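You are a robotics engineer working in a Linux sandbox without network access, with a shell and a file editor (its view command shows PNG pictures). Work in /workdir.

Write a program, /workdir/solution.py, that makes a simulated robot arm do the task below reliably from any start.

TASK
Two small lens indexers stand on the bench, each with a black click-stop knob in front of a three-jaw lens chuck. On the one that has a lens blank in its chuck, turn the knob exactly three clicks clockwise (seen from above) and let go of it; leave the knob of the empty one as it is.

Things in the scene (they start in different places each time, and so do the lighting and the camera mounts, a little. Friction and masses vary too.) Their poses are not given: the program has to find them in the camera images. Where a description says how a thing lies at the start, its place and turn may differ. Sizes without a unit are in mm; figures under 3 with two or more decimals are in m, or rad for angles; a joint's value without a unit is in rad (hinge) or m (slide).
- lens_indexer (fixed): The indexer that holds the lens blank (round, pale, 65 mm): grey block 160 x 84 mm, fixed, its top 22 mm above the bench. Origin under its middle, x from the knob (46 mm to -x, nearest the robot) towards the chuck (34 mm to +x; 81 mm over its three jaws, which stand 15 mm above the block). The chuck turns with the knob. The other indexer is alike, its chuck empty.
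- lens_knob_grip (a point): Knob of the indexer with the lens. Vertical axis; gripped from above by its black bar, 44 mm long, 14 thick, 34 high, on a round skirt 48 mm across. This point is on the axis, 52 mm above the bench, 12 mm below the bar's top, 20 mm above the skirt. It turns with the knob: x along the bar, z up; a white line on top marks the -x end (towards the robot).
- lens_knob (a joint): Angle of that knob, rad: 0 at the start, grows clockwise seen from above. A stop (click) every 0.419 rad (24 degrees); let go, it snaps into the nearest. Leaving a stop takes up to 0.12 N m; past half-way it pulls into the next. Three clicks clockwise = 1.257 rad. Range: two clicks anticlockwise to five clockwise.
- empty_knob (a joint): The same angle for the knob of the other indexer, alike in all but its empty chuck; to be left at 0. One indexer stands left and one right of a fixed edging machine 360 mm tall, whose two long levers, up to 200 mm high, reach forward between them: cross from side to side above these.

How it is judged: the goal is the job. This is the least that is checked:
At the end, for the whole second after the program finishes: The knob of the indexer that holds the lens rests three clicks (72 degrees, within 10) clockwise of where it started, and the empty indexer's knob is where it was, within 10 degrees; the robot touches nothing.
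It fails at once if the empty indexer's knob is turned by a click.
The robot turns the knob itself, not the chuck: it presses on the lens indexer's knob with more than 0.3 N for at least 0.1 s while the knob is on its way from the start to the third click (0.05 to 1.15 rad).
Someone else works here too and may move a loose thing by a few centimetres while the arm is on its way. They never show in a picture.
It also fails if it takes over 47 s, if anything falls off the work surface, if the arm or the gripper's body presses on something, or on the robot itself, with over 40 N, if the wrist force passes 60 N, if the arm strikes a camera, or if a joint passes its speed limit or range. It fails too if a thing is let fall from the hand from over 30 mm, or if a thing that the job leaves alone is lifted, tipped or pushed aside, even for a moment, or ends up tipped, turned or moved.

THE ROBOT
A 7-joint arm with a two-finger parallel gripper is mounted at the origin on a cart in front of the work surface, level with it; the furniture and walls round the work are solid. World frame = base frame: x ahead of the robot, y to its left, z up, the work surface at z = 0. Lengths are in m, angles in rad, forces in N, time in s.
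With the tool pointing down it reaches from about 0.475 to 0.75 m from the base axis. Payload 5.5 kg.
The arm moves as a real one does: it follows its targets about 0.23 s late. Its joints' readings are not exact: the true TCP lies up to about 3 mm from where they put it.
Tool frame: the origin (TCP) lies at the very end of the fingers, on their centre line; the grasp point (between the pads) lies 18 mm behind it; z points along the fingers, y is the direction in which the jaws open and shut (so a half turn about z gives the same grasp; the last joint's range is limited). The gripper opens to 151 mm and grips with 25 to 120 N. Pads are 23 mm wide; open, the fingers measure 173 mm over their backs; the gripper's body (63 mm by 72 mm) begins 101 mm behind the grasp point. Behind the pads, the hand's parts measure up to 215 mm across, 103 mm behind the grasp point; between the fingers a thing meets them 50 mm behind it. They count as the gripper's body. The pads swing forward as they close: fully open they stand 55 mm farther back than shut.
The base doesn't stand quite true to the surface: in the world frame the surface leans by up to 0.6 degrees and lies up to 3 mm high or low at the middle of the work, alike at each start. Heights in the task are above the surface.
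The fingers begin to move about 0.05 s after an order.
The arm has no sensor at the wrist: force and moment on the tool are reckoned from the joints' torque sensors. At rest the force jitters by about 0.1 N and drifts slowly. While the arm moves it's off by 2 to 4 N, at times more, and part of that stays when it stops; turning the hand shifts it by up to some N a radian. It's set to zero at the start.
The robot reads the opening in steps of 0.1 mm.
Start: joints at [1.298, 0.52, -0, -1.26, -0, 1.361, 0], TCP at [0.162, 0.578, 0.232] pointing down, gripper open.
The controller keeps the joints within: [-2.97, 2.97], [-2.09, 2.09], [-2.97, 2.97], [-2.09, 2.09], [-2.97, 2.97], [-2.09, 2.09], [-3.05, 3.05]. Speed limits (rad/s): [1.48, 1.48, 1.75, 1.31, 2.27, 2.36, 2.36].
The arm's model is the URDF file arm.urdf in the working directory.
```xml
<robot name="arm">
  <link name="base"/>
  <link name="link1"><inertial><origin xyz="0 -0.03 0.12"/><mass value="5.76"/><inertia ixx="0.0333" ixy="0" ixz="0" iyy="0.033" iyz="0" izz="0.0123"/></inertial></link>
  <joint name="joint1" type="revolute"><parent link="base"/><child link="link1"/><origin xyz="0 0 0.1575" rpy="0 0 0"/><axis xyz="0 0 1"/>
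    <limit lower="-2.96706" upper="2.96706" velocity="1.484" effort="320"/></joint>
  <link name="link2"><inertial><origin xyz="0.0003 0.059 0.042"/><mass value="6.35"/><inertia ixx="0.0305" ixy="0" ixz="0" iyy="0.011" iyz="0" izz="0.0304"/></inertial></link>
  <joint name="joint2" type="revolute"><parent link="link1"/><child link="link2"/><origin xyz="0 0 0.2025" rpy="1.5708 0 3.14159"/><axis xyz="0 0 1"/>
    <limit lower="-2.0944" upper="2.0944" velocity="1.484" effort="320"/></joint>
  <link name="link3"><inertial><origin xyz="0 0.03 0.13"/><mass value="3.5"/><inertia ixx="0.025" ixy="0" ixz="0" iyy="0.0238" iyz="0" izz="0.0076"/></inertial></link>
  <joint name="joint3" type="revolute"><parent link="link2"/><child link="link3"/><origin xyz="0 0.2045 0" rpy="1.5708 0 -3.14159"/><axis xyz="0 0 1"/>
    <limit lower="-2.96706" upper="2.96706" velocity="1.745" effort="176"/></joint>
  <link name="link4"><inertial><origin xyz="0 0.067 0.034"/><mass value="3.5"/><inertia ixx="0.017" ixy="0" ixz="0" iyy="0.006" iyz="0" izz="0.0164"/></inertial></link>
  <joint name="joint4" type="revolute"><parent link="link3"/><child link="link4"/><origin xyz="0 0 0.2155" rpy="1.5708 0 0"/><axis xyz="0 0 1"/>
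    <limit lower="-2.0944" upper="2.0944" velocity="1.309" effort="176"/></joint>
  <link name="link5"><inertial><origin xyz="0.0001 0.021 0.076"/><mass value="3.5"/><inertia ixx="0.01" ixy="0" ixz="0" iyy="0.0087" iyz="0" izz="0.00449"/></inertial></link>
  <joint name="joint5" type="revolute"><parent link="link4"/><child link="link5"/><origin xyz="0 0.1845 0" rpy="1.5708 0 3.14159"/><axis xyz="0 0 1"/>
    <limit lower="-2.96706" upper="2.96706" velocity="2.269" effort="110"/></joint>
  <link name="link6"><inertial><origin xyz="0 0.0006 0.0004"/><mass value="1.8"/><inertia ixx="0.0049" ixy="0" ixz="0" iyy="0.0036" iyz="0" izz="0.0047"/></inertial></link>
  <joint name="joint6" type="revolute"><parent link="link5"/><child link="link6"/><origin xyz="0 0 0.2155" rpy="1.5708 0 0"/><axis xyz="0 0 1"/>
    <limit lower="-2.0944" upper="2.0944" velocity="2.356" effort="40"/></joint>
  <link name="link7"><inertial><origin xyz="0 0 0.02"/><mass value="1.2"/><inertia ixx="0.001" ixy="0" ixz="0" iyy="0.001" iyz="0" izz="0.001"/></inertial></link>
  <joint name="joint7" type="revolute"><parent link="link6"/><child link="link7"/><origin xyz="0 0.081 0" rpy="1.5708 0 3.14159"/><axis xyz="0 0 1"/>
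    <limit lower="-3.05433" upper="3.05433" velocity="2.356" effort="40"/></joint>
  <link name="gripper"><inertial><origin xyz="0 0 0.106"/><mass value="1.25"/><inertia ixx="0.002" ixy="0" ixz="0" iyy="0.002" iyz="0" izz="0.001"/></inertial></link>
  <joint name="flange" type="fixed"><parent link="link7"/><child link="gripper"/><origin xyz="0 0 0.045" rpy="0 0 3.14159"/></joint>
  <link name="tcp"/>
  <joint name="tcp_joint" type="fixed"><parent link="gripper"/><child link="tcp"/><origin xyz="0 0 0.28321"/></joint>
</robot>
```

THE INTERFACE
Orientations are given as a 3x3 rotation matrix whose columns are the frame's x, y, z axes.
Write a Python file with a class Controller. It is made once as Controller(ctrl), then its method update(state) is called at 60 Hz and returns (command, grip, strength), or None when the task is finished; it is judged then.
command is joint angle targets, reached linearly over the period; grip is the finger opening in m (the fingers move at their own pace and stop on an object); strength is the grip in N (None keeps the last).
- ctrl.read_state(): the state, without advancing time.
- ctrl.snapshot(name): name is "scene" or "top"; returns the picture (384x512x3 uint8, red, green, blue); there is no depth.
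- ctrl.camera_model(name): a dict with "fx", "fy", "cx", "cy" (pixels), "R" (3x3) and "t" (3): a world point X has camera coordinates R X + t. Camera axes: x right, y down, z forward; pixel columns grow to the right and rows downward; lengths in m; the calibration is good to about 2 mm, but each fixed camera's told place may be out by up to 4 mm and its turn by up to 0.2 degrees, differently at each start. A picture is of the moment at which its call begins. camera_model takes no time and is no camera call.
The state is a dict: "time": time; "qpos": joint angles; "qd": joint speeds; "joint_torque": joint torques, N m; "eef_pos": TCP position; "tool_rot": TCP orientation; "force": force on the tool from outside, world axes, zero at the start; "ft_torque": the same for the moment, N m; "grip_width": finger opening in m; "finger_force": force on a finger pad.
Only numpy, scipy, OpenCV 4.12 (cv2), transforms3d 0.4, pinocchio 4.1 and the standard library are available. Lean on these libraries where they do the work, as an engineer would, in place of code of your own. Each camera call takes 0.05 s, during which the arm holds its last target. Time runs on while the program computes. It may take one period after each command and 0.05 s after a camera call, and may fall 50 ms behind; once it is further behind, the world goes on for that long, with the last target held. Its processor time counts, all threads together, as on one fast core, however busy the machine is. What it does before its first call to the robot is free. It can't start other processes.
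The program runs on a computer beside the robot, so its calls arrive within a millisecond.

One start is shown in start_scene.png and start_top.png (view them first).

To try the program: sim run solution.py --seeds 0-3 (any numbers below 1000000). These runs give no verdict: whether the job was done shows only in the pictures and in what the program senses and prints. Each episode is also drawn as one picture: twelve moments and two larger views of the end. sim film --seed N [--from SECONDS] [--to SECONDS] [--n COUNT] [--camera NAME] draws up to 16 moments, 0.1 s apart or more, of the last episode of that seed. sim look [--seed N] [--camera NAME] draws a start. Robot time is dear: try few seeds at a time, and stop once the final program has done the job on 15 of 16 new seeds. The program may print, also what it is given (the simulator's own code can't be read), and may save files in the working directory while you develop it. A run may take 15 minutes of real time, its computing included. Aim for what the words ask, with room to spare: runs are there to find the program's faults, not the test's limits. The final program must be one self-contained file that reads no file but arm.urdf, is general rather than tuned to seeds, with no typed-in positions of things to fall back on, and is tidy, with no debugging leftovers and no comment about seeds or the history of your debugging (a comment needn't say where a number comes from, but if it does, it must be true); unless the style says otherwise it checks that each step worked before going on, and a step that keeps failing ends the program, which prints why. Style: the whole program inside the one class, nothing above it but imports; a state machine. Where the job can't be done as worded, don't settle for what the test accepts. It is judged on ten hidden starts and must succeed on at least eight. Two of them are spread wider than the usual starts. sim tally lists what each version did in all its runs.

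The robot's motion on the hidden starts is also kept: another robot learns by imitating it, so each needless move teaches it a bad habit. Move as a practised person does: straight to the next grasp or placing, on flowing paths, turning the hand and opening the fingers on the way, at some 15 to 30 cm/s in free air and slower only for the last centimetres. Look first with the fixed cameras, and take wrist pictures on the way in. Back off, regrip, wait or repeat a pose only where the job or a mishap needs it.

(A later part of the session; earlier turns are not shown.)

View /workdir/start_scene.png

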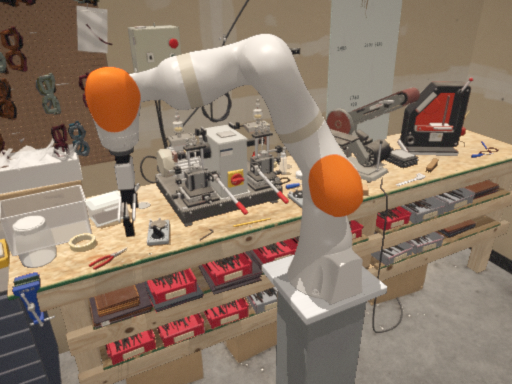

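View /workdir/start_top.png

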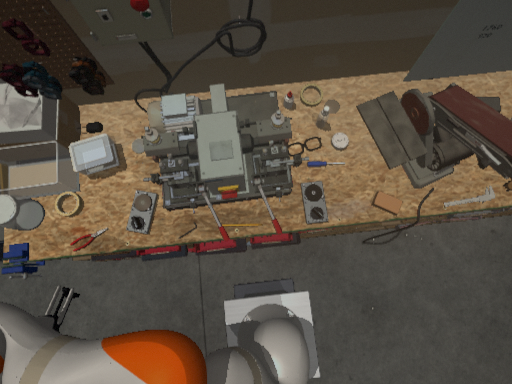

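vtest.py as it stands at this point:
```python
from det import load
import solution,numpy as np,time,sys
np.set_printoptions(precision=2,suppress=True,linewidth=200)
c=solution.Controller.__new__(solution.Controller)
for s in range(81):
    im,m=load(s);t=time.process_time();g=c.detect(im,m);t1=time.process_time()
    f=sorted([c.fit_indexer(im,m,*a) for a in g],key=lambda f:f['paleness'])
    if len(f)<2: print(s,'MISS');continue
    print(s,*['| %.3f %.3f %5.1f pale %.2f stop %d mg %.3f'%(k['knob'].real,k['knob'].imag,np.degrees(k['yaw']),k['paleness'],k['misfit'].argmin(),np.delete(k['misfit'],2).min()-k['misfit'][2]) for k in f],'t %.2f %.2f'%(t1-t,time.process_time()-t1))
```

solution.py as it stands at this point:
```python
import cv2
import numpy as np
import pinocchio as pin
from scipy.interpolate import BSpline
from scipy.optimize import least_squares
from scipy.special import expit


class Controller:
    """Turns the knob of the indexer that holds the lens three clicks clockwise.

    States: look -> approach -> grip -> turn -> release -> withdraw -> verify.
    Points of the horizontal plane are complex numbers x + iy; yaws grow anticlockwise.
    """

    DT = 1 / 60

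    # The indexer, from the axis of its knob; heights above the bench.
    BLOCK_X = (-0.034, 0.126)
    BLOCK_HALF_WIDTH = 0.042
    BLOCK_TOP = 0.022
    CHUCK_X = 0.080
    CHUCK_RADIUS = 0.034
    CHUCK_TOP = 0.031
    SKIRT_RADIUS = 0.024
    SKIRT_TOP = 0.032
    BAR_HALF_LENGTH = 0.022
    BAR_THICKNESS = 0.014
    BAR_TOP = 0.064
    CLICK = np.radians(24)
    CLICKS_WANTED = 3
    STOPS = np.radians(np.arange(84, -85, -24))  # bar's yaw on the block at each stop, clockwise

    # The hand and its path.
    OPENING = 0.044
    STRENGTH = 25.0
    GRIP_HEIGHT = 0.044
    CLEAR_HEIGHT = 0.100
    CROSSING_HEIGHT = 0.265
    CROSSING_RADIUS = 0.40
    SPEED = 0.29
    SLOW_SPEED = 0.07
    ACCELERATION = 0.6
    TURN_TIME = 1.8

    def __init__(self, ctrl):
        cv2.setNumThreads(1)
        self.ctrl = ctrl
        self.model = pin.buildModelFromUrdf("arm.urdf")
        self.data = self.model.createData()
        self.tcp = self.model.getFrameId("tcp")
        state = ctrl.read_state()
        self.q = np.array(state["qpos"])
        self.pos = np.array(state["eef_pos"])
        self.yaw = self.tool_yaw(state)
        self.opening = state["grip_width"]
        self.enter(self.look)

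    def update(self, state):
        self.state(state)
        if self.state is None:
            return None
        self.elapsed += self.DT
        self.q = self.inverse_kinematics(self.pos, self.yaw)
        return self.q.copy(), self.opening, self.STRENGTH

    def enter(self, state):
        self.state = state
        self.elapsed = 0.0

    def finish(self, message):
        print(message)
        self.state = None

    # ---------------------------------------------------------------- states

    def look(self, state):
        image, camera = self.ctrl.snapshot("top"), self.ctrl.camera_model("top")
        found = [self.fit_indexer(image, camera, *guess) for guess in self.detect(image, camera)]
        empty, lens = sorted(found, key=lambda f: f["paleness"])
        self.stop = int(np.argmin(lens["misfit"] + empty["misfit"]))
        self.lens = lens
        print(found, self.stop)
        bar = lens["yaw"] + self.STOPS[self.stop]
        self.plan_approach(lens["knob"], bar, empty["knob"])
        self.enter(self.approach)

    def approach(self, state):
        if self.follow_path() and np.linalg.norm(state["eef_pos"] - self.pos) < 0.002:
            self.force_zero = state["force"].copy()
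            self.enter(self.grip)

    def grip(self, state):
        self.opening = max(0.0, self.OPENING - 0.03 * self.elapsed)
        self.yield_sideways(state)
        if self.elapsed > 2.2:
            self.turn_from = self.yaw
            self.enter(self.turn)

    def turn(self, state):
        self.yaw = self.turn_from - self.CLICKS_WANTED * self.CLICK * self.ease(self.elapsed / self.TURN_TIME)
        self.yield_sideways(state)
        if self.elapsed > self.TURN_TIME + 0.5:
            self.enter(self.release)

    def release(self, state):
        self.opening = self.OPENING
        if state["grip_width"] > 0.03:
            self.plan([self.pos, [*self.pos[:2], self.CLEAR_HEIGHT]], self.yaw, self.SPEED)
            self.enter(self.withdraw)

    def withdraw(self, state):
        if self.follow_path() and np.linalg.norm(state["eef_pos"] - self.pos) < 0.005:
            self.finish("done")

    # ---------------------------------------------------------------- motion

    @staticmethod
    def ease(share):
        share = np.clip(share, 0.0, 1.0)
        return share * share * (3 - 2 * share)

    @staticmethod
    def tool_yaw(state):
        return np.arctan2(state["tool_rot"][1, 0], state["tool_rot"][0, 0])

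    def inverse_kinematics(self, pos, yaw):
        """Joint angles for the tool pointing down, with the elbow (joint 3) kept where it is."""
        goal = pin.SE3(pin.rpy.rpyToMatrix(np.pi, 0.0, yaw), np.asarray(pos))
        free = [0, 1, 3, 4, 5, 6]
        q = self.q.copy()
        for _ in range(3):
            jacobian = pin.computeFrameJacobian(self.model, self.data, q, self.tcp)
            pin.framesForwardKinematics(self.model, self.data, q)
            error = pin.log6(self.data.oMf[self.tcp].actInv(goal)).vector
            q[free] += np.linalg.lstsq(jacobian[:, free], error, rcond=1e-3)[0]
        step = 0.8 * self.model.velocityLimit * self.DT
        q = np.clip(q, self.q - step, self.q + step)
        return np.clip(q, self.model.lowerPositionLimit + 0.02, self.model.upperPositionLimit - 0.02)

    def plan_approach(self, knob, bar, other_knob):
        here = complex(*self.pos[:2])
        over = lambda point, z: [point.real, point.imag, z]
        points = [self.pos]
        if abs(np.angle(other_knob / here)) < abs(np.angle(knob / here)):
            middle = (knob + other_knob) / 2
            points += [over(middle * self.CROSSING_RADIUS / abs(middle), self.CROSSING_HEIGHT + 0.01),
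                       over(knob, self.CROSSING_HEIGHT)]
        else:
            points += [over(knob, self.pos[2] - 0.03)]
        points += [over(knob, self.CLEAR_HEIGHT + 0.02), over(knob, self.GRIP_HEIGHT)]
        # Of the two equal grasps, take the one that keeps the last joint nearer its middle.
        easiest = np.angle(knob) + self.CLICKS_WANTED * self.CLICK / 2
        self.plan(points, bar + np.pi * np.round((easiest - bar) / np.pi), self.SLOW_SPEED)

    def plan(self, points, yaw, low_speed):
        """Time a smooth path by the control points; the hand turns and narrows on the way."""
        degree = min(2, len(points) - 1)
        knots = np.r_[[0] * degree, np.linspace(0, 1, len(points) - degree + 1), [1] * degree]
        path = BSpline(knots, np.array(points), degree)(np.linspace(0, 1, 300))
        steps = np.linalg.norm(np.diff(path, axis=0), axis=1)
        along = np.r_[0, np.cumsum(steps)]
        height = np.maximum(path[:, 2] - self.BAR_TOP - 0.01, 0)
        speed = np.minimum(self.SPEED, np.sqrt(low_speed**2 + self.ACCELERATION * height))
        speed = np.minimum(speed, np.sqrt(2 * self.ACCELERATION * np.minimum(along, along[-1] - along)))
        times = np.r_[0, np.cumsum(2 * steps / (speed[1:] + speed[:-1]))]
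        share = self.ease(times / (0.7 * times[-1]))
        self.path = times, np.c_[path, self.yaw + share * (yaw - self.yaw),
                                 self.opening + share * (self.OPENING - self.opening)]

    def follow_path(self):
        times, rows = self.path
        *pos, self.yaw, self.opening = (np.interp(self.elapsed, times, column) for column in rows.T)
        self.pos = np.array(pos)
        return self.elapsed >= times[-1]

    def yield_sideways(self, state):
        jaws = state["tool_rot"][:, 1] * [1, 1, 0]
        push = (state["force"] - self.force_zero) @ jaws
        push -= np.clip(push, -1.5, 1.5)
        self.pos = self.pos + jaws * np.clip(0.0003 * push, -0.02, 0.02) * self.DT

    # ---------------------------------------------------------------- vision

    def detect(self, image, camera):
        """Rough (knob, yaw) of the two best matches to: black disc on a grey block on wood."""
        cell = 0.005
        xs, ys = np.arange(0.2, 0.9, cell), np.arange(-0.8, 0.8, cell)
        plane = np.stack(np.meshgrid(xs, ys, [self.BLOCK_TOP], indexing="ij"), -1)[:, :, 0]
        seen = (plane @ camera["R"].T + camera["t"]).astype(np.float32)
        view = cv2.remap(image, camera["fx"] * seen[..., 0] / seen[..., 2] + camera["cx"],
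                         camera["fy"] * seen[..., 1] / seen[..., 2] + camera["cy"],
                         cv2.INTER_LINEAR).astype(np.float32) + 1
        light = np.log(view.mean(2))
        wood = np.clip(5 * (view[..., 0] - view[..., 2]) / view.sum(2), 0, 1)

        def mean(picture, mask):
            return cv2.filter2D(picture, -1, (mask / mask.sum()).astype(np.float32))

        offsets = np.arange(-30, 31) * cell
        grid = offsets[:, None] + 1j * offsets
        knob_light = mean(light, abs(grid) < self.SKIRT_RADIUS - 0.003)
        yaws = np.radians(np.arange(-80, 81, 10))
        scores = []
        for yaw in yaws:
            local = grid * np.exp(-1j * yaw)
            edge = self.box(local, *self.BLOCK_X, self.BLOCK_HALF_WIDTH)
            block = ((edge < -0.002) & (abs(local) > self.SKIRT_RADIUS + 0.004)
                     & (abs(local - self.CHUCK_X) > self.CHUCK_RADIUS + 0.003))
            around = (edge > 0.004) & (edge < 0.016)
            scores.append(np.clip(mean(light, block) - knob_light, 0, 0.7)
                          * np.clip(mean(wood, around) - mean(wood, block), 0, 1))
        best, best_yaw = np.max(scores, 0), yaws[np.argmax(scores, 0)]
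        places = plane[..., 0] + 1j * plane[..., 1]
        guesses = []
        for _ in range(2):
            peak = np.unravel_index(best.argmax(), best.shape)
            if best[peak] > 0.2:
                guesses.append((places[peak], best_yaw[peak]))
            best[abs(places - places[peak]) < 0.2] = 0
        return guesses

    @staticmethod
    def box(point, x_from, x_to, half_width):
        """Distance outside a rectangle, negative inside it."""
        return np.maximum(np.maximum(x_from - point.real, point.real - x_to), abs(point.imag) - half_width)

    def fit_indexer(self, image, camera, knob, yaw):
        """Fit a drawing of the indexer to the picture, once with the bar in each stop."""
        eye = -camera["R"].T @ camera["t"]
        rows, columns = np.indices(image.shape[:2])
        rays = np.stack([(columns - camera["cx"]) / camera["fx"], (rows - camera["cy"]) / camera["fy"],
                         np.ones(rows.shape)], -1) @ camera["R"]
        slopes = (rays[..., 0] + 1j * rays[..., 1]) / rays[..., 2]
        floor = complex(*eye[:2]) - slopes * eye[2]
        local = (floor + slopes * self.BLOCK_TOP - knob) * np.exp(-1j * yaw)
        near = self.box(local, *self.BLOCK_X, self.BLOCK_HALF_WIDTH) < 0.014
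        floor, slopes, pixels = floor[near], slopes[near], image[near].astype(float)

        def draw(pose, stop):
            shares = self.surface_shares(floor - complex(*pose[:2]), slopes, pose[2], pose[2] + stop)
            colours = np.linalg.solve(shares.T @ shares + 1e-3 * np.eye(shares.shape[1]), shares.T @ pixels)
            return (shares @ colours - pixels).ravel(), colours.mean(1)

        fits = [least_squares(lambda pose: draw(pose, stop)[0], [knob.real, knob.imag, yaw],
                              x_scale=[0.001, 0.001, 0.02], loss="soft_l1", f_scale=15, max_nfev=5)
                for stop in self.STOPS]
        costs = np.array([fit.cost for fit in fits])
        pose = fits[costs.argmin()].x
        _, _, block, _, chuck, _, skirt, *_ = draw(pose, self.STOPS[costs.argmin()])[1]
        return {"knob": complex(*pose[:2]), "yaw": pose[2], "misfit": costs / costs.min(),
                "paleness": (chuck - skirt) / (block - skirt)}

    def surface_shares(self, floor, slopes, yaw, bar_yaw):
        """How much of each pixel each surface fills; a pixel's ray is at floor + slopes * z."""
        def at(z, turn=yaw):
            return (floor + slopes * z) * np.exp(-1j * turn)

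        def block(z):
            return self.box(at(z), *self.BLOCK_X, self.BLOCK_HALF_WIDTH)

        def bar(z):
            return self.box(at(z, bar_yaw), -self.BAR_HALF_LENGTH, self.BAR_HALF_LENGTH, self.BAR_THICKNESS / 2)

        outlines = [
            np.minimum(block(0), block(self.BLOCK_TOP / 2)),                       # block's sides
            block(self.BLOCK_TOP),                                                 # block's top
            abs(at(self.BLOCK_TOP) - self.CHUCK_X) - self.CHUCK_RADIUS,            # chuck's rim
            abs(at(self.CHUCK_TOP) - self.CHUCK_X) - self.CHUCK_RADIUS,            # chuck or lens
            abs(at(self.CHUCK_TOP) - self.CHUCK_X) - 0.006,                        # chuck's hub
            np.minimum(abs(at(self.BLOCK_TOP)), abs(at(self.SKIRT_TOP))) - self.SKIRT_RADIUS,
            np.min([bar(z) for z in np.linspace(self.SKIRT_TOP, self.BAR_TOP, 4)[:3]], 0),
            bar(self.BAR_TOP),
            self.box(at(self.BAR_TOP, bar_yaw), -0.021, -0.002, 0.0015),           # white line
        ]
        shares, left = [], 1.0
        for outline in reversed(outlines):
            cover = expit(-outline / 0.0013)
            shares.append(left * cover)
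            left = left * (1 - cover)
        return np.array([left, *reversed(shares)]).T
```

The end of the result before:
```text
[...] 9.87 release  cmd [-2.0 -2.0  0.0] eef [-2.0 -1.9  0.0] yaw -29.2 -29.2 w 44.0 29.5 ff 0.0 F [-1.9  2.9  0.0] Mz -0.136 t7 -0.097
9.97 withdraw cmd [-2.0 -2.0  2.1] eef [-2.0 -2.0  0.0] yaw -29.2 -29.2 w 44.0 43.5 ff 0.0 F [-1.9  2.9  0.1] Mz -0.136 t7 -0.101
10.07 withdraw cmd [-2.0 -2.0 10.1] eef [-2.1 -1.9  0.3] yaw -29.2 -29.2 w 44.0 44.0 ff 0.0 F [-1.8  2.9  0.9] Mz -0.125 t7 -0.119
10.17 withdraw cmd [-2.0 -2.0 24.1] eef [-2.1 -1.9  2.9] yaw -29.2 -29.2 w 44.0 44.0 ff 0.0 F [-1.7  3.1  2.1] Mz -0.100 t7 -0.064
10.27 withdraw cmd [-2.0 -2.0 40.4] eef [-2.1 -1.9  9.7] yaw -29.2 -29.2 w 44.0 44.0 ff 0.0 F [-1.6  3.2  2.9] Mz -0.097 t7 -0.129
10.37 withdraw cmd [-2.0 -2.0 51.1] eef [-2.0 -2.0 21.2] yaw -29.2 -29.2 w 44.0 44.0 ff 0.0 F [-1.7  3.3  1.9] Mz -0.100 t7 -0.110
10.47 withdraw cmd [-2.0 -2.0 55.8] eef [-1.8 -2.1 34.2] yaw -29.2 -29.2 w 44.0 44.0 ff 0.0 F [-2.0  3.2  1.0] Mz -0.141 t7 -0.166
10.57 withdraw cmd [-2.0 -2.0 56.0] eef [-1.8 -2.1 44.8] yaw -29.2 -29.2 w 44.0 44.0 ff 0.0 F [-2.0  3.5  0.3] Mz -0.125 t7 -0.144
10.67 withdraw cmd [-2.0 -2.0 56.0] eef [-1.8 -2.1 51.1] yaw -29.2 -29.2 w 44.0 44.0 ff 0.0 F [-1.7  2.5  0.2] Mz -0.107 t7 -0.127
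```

```bash
cd /workdir; python - <<'E'
import pickle,cv2,numpy as np
log,pics=pickle.load(open('logs/3518a2.pkl','rb'))
d=pickle.load(open('data/4.pkl','rb'))
u=lambda im,x,y:cv2.resize(im[y:y+130,x:x+130],None,fx=6,fy=6,interpolation=cv2.INTER_CUBIC)
cv2.imwrite('z.png',np.vstack([np.hstack([u(pics[1][1],80,130),u(pics[2][1],110,130)]),np.hstack([u(d['top'],115,110),u(d['scene'],130,110)])])[...,::-1])
E
```

View /workdir/z.png

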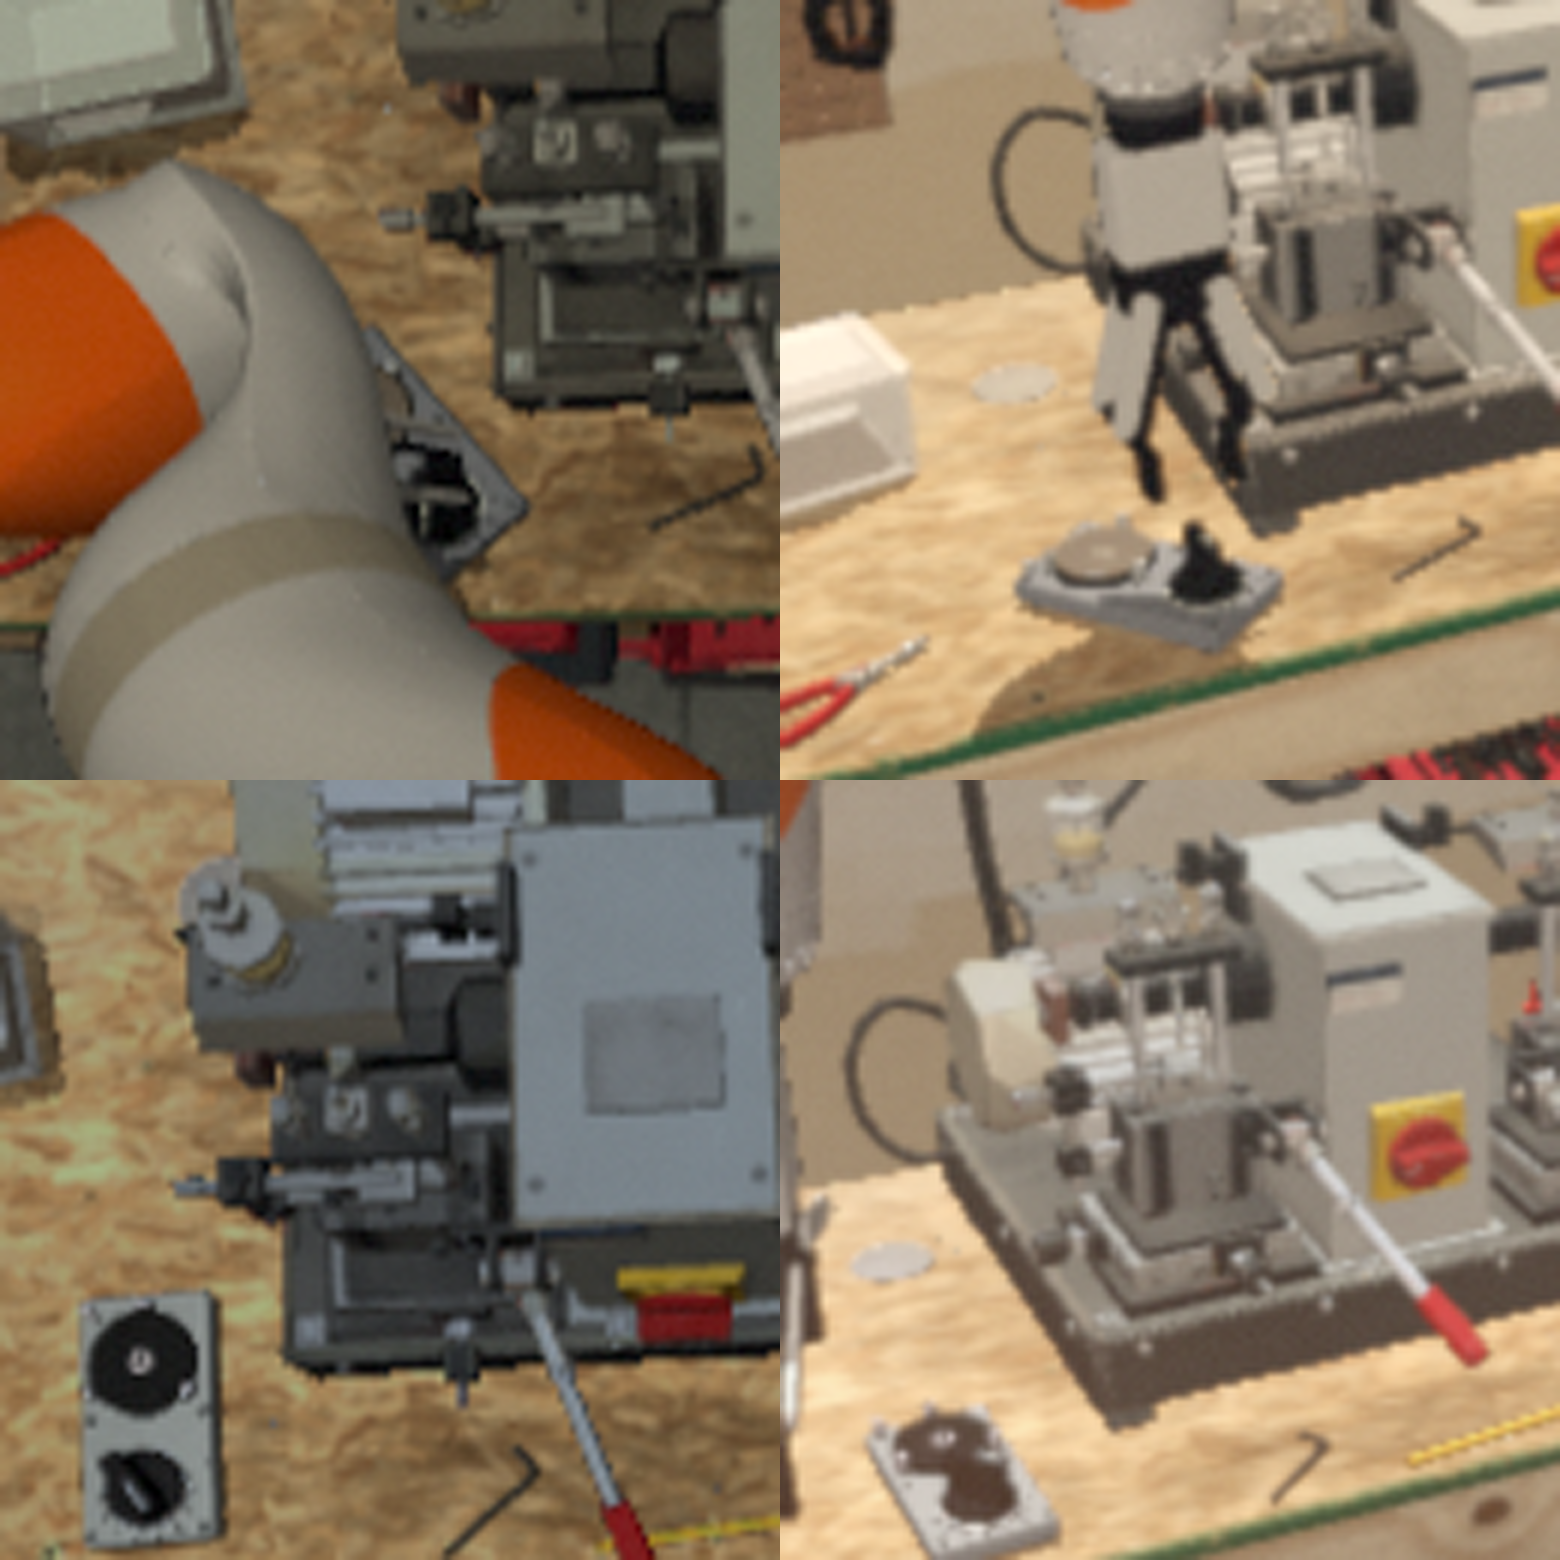

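```bash
cd /workdir; python - <<'E'
s=open('solution.py').read()
head='''import cv2
import numpy as np
import pinocchio as pin
from scipy.interpolate import BSpline
from scipy.optimize import least_squares
from scipy.special import expit


class Controller:
    """Turns the knob of the indexer that holds the lens three clicks clockwise.

    States: look -> approach -> grip -> turn -> release -> withdraw.
    After a mishap: release -> back_off -> look, which reads how many clicks are still to do.
    Points of the horizontal plane are complex numbers x + iy; yaws grow anticlockwise.
    """

    DT = 1 / 60
    MAX_ATTEMPTS = 3

    # The indexer, measured from the axis of its knob; heights are above the bench.
    BLOCK_X = (-0.034, 0.126)
    BLOCK_HALF_WIDTH = 0.042
    BLOCK_TOP = 0.022
    CHUCK_X = 0.080
    CHUCK_RADIUS = 0.034
    CHUCK_TOP = 0.031
    SKIRT_RADIUS = 0.024
    SKIRT_TOP = 0.032
    BAR_HALF_LENGTH = 0.022
    BAR_THICKNESS = 0.014
    BAR_TOP = 0.064
    CLICK = np.radians(24)
    CLICKS_WANTED = 3
    STOPS = CLICK * np.arange(3.5, -4, -1)  # bar's yaw on the block at each stop, in clockwise order

    # The hand and its path.
    OPENING = 0.048
    STRENGTH = 25.0
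    CLOSING_SPEED = 0.06
    GRIP_HEIGHT = 0.044      # fingertips 12 mm above the skirt
    CLEAR_HEIGHT = 0.100
    CROSSING_HEIGHT = 0.270  # fingertips 70 mm above the machine's levers
    CROSSING_RADIUS = 0.40   # the arm drawn in, away from the machine's housing
    SPEED = 0.29
    SLOW_SPEED = 0.07
    ACCELERATION = 0.6
    TURN_TIME = 1.8

    # Touch.
    COMPLIANCE = np.array([7e-5, 7e-5, 0.7e-5])  # m/N; the arm is far stiffer along z
    RELAXING_RATE = 8.5      # 1/s
    BUMP_FORCE = 15.0
    CLICK_MOMENT = 0.04      # N m, the least swing that counts as a click

    def __init__(self, ctrl):
        cv2.setNumThreads(1)
        self.ctrl = ctrl
        self.model = pin.buildModelFromUrdf("arm.urdf")
        self.data = self.model.createData()
        self.tcp = self.model.getFrameId("tcp")
        state = ctrl.read_state()
        self.q = np.array(state["qpos"])
        self.pos = np.array(state["eef_pos"])
        self.yaw = self.tool_yaw(state)
        self.opening = state["grip_width"]
        self.lookout = self.pos.copy(), self.yaw
        self.force_zero = np.array(state["force"])
        self.goal_stop = None
        self.trouble = None
        self.failures = 0
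        self.enter(self.look)

    def update(self, state):
        self.elapsed += self.DT
        self.state(state)
        if self.state is None:
            return None
        self.q = self.inverse_kinematics(self.pos, self.yaw)
        return self.q.copy(), self.opening, self.STRENGTH

    def enter(self, state):
        self.state = state
        self.elapsed = 0.0

    def finish(self, message):
        print(message)
        self.state = None

    def fail(self, reason, next_state):
        print(f"Mishap: {reason}.")
        self.trouble = reason
        self.failures += 1
        self.enter(next_state)

    # ---------------------------------------------------------------- states

    def look(self, state):
        """Find both indexers in the top picture and plan the way to the knob of the one with the lens."""
        if self.failures >= self.MAX_ATTEMPTS:
            return self.finish(f"Giving up: {self.trouble}.")
        image, camera = self.ctrl.snapshot("top"), self.ctrl.camera_model("top")
        found = [self.fit_indexer(image, camera, *guess) for guess in self.detect(image, camera)]
        if len(found) < 2:
            return self.fail("cannot see both indexers", self.look)
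        empty, lens = sorted(found, key=lambda indexer: indexer["paleness"])
        if lens["paleness"] - empty["paleness"] < 0.12:
            return self.fail("cannot tell which chuck holds the lens", self.look)

        if self.goal_stop is None:
            stop = np.argmin(lens["misfit"] + empty["misfit"])  # untouched, both stand in the same stop
            self.goal_stop = stop + self.CLICKS_WANTED
        else:
            stop = np.argmin(lens["misfit"])
        self.clicks = int(self.goal_stop - stop)
        if self.clicks == 0:
            return self.finish("Done: the knob is seen to rest in the right stop.")

        knob, bar = lens["knob"], lens["yaw"] + self.STOPS[stop]
        print(f"Lens indexer: knob at ({knob.real:.3f}, {knob.imag:.3f}), "
              f"bar at {np.degrees(bar):.0f} degrees, {self.clicks} clicks to turn.")
        self.machine_bearing = np.angle(knob + empty["knob"])
        crossing = self.crossing(complex(*self.pos[:2]), knob)
        heights = (self.CROSSING_HEIGHT if crossing else 0.20, self.CLEAR_HEIGHT + 0.02, self.GRIP_HEIGHT)
        # Of the two equal grasps, take the one that keeps the last joint nearer its middle.
        easiest = np.angle(knob) + self.clicks * self.CLICK / 2
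        self.plan(crossing + [self.over(knob, z) for z in heights],
                  bar + np.pi * np.round((easiest - bar) / np.pi), self.SLOW_SPEED)
        self.trouble = None
        self.enter(self.approach)

    def approach(self, state):
        """One sweep to the knob, ending straight down with a finger each side of the bar."""
        arrived = self.follow_path(state, 0.006)
        push = state["force"] - self.force_zero
        self.force_zero += 0.05 * push
        if np.linalg.norm(push) > self.BUMP_FORCE:
            self.pos = np.array(state["eef_pos"])
            self.fail("touched something on the way to the knob", self.release)
        elif arrived:
            self.rest = self.pos.copy()
            self.enter(self.grip)
        elif self.elapsed > self.path_times[-1] + 1.5:
            self.fail("the arm did not reach the knob", self.release)

    def grip(self, state):
        """Close on the bar, no faster than the hand can centre itself on it."""
        if state["finger_force"] < 0.2 and self.elapsed < 0.25:
            self.force_zero += 0.3 * (state["force"] - self.force_zero)
        load = np.linalg.norm(self.give_way(state)[:2])
        pace = np.clip(1.2 - load / 8, 0.0, 1.0)
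        self.opening = max(0.0, self.opening - pace * self.CLOSING_SPEED * self.DT)
        if self.holds_bar(state) and load < 8:
            self.opening = 0.0
            self.grip_yaw = self.yaw
            self.felt = []
            self.enter(self.turn)
        elif state["grip_width"] < self.BAR_THICKNESS / 2 or self.elapsed > 3.5:
            self.fail("the fingers did not close on the bar", self.release)

    def turn(self, state):
        """Turn the hand, letting the knob's axis guide it, and feel for the clicks."""
        sweep = self.clicks * self.CLICK
        self.yaw = self.grip_yaw - sweep * self.ease(self.elapsed / self.TURN_TIME)
        load = np.linalg.norm(self.give_way(state))
        turned = np.angle(np.exp(1j * (self.grip_yaw - self.tool_yaw(state))))
        self.felt.append((turned, state["ft_torque"][2]))
        if not self.holds_bar(state):
            self.fail("the bar slipped between the fingers", self.release)
        elif load > 40 or self.elapsed > self.TURN_TIME + 1.5:
            self.fail("the knob resists turning", self.release)
        elif self.elapsed > self.TURN_TIME and abs(turned - sweep) < np.radians(1.5):
            if self.clicks_felt() == abs(self.clicks):
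                self.enter(self.release)
            else:
                self.fail("did not feel every click", self.release)

    def release(self, state):
        self.opening = self.OPENING
        here = complex(*self.pos[:2])
        if state["grip_width"] < 0.028:
            if self.elapsed > 1.5:
                self.finish("Giving up: the fingers do not open.")
        elif self.trouble is None:
            self.plan([self.over(here, self.CLEAR_HEIGHT)], self.yaw, self.SPEED)
            self.enter(self.withdraw)
        else:
            pos, yaw = self.lookout
            rise = [self.over(here, z) for z in np.linspace(self.pos[2], self.CROSSING_HEIGHT + 0.01, 3)[1:]]
            self.plan(rise + self.crossing(here, complex(*pos[:2])) + [pos], yaw, self.SPEED)
            self.enter(self.back_off)

    def withdraw(self, state):
        if self.follow_path(state, 0.008):
            self.finish("Done: every click was felt and the hand is clear of the knob.")
        elif self.elapsed > self.path_times[-1] + 1.5:
            self.finish("Giving up: the hand does not come clear of the knob.")

    def back_off(self, state):
        """Return to where the arm does not hide the indexers from the camera."""
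        if self.follow_path(state, 0.01):
            self.enter(self.look)
        elif self.elapsed > self.path_times[-1] + 1.5:
            self.finish("Giving up: the arm cannot back off.")

    # ---------------------------------------------------------------- touch

    def give_way(self, state):
        """Shift the target along the force on the fingers (PI admittance); returns that force."""
        push = state["force"] - self.force_zero
        shift = self.COMPLIANCE * (push - np.clip(push, -0.7, 0.7))
        self.rest += self.RELAXING_RATE * self.DT * shift
        self.pos = self.rest + shift
        return push

    def holds_bar(self, state):
        """Whether the pads lie flat on the bar, so that it must turn as the hand does."""
        return (abs(state["grip_width"] - self.BAR_THICKNESS) < 0.003
                and state["finger_force"] > (0.3 if self.state == self.turn else 0.7) * self.STRENGTH)

    def clicks_felt(self):
        """Count the clicks over which the moment about the knob's axis swung as a stop makes it."""
        turned, moment = np.array(self.felt).T
        phase = 2 * np.pi * turned / self.CLICK
        click = np.clip(abs(turned) // self.CLICK, 0, abs(self.clicks) - 1)
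        waves = [(click == n) * wave(phase) for n in range(abs(self.clicks)) for wave in (np.sin, np.cos)]
        fit = np.linalg.lstsq(np.c_[np.transpose(waves), np.vander(turned, 2)], moment, rcond=None)[0]
        self.swings = np.linalg.norm(fit[:-2].reshape(-1, 2), axis=1)
        return np.count_nonzero(self.swings > self.CLICK_MOMENT)

    # ---------------------------------------------------------------- motion

    @staticmethod
    def over(point, z):
        return [point.real, point.imag, z]

'''
a=s.index('    @staticmethod\n    def ease'); b=s.index('    def plan_approach'); c=s.index('    # ---------------------------------------------------------------- vision')
mid='''    def crossing(self, start, end):
        """The control point above the machine's levers, if the way from start to end passes them."""
        if (np.angle(start) > self.machine_bearing) == (np.angle(end) > self.machine_bearing):
            return []
        return [self.over(self.CROSSING_RADIUS * np.exp(1j * self.machine_bearing), self.CROSSING_HEIGHT + 0.01)]

    def plan(self, points, yaw, low_speed):
        """Time a spline from here by the control points; the hand turns and sets its opening on the way."""
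        degree = min(2, len(points))
        knots = np.r_[[0] * degree, np.linspace(0, 1, len(points) - degree + 2), [1] * degree]
        path = BSpline(knots, np.array([self.pos, *points]), degree)(np.linspace(0, 1, 300))
        steps = np.linalg.norm(np.diff(path, axis=0), axis=1)
        along = np.r_[0, np.cumsum(steps)]
        above_bar = np.maximum(path[:, 2] - self.BAR_TOP, 0)
        speed = np.minimum(self.SPEED, np.sqrt(low_speed**2 + self.ACCELERATION * above_bar))
        speed = np.minimum(speed, np.sqrt(2 * self.ACCELERATION * np.minimum(along, along[-1] - along)))
        self.path_times = np.r_[0, np.cumsum(2 * steps / (speed[1:] + speed[:-1]))]
        share = self.ease(self.path_times / (0.7 * self.path_times[-1]))
        self.path = np.c_[path, self.yaw + share * (yaw - self.yaw),
                          self.opening + share * (self.OPENING - self.opening)]

    def follow_path(self, state, tolerance):
        """Take the next target from the path; returns whether the arm has come to its end."""
        *pos, self.yaw, self.opening = (np.interp(self.elapsed, self.path_times, column) for column in self.path.T)
        self.pos = np.array(pos)
        return self.elapsed >= self.path_times[-1] and np.linalg.norm(state["eef_pos"] - self.pos) < tolerance

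'''
s=head+s[a:b]+mid+s[c:]
s=s.replace('''        costs = np.array([fit.cost for fit in fits])
''','''        costs = np.array([np.sum(fit.fun.reshape(-1, 3)[on_knob] ** 2) for fit in fits])
''').replace('''image[near].astype(float)
''','''image[near].astype(float)
        on_knob = abs(floor + slopes * (self.SKIRT_TOP + self.BAR_TOP) / 2 - knob) < self.SKIRT_RADIUS + 0.004
''')
open('solution.py','w').write(s)
E
OMP_NUM_THREADS=1 OPENBLAS_NUM_THREADS=1 python vtest.py > v.txt; grep -E "MISS|mg (-|0\.[01])" v.txt
```

```text
65 | 0.466 -0.332 -33.0 pale 0.03 stop 2 mg 0.190 | 0.531 0.446  -1.7 pale 0.65 stop 2 mg 0.333 t 0.14 0.12
```

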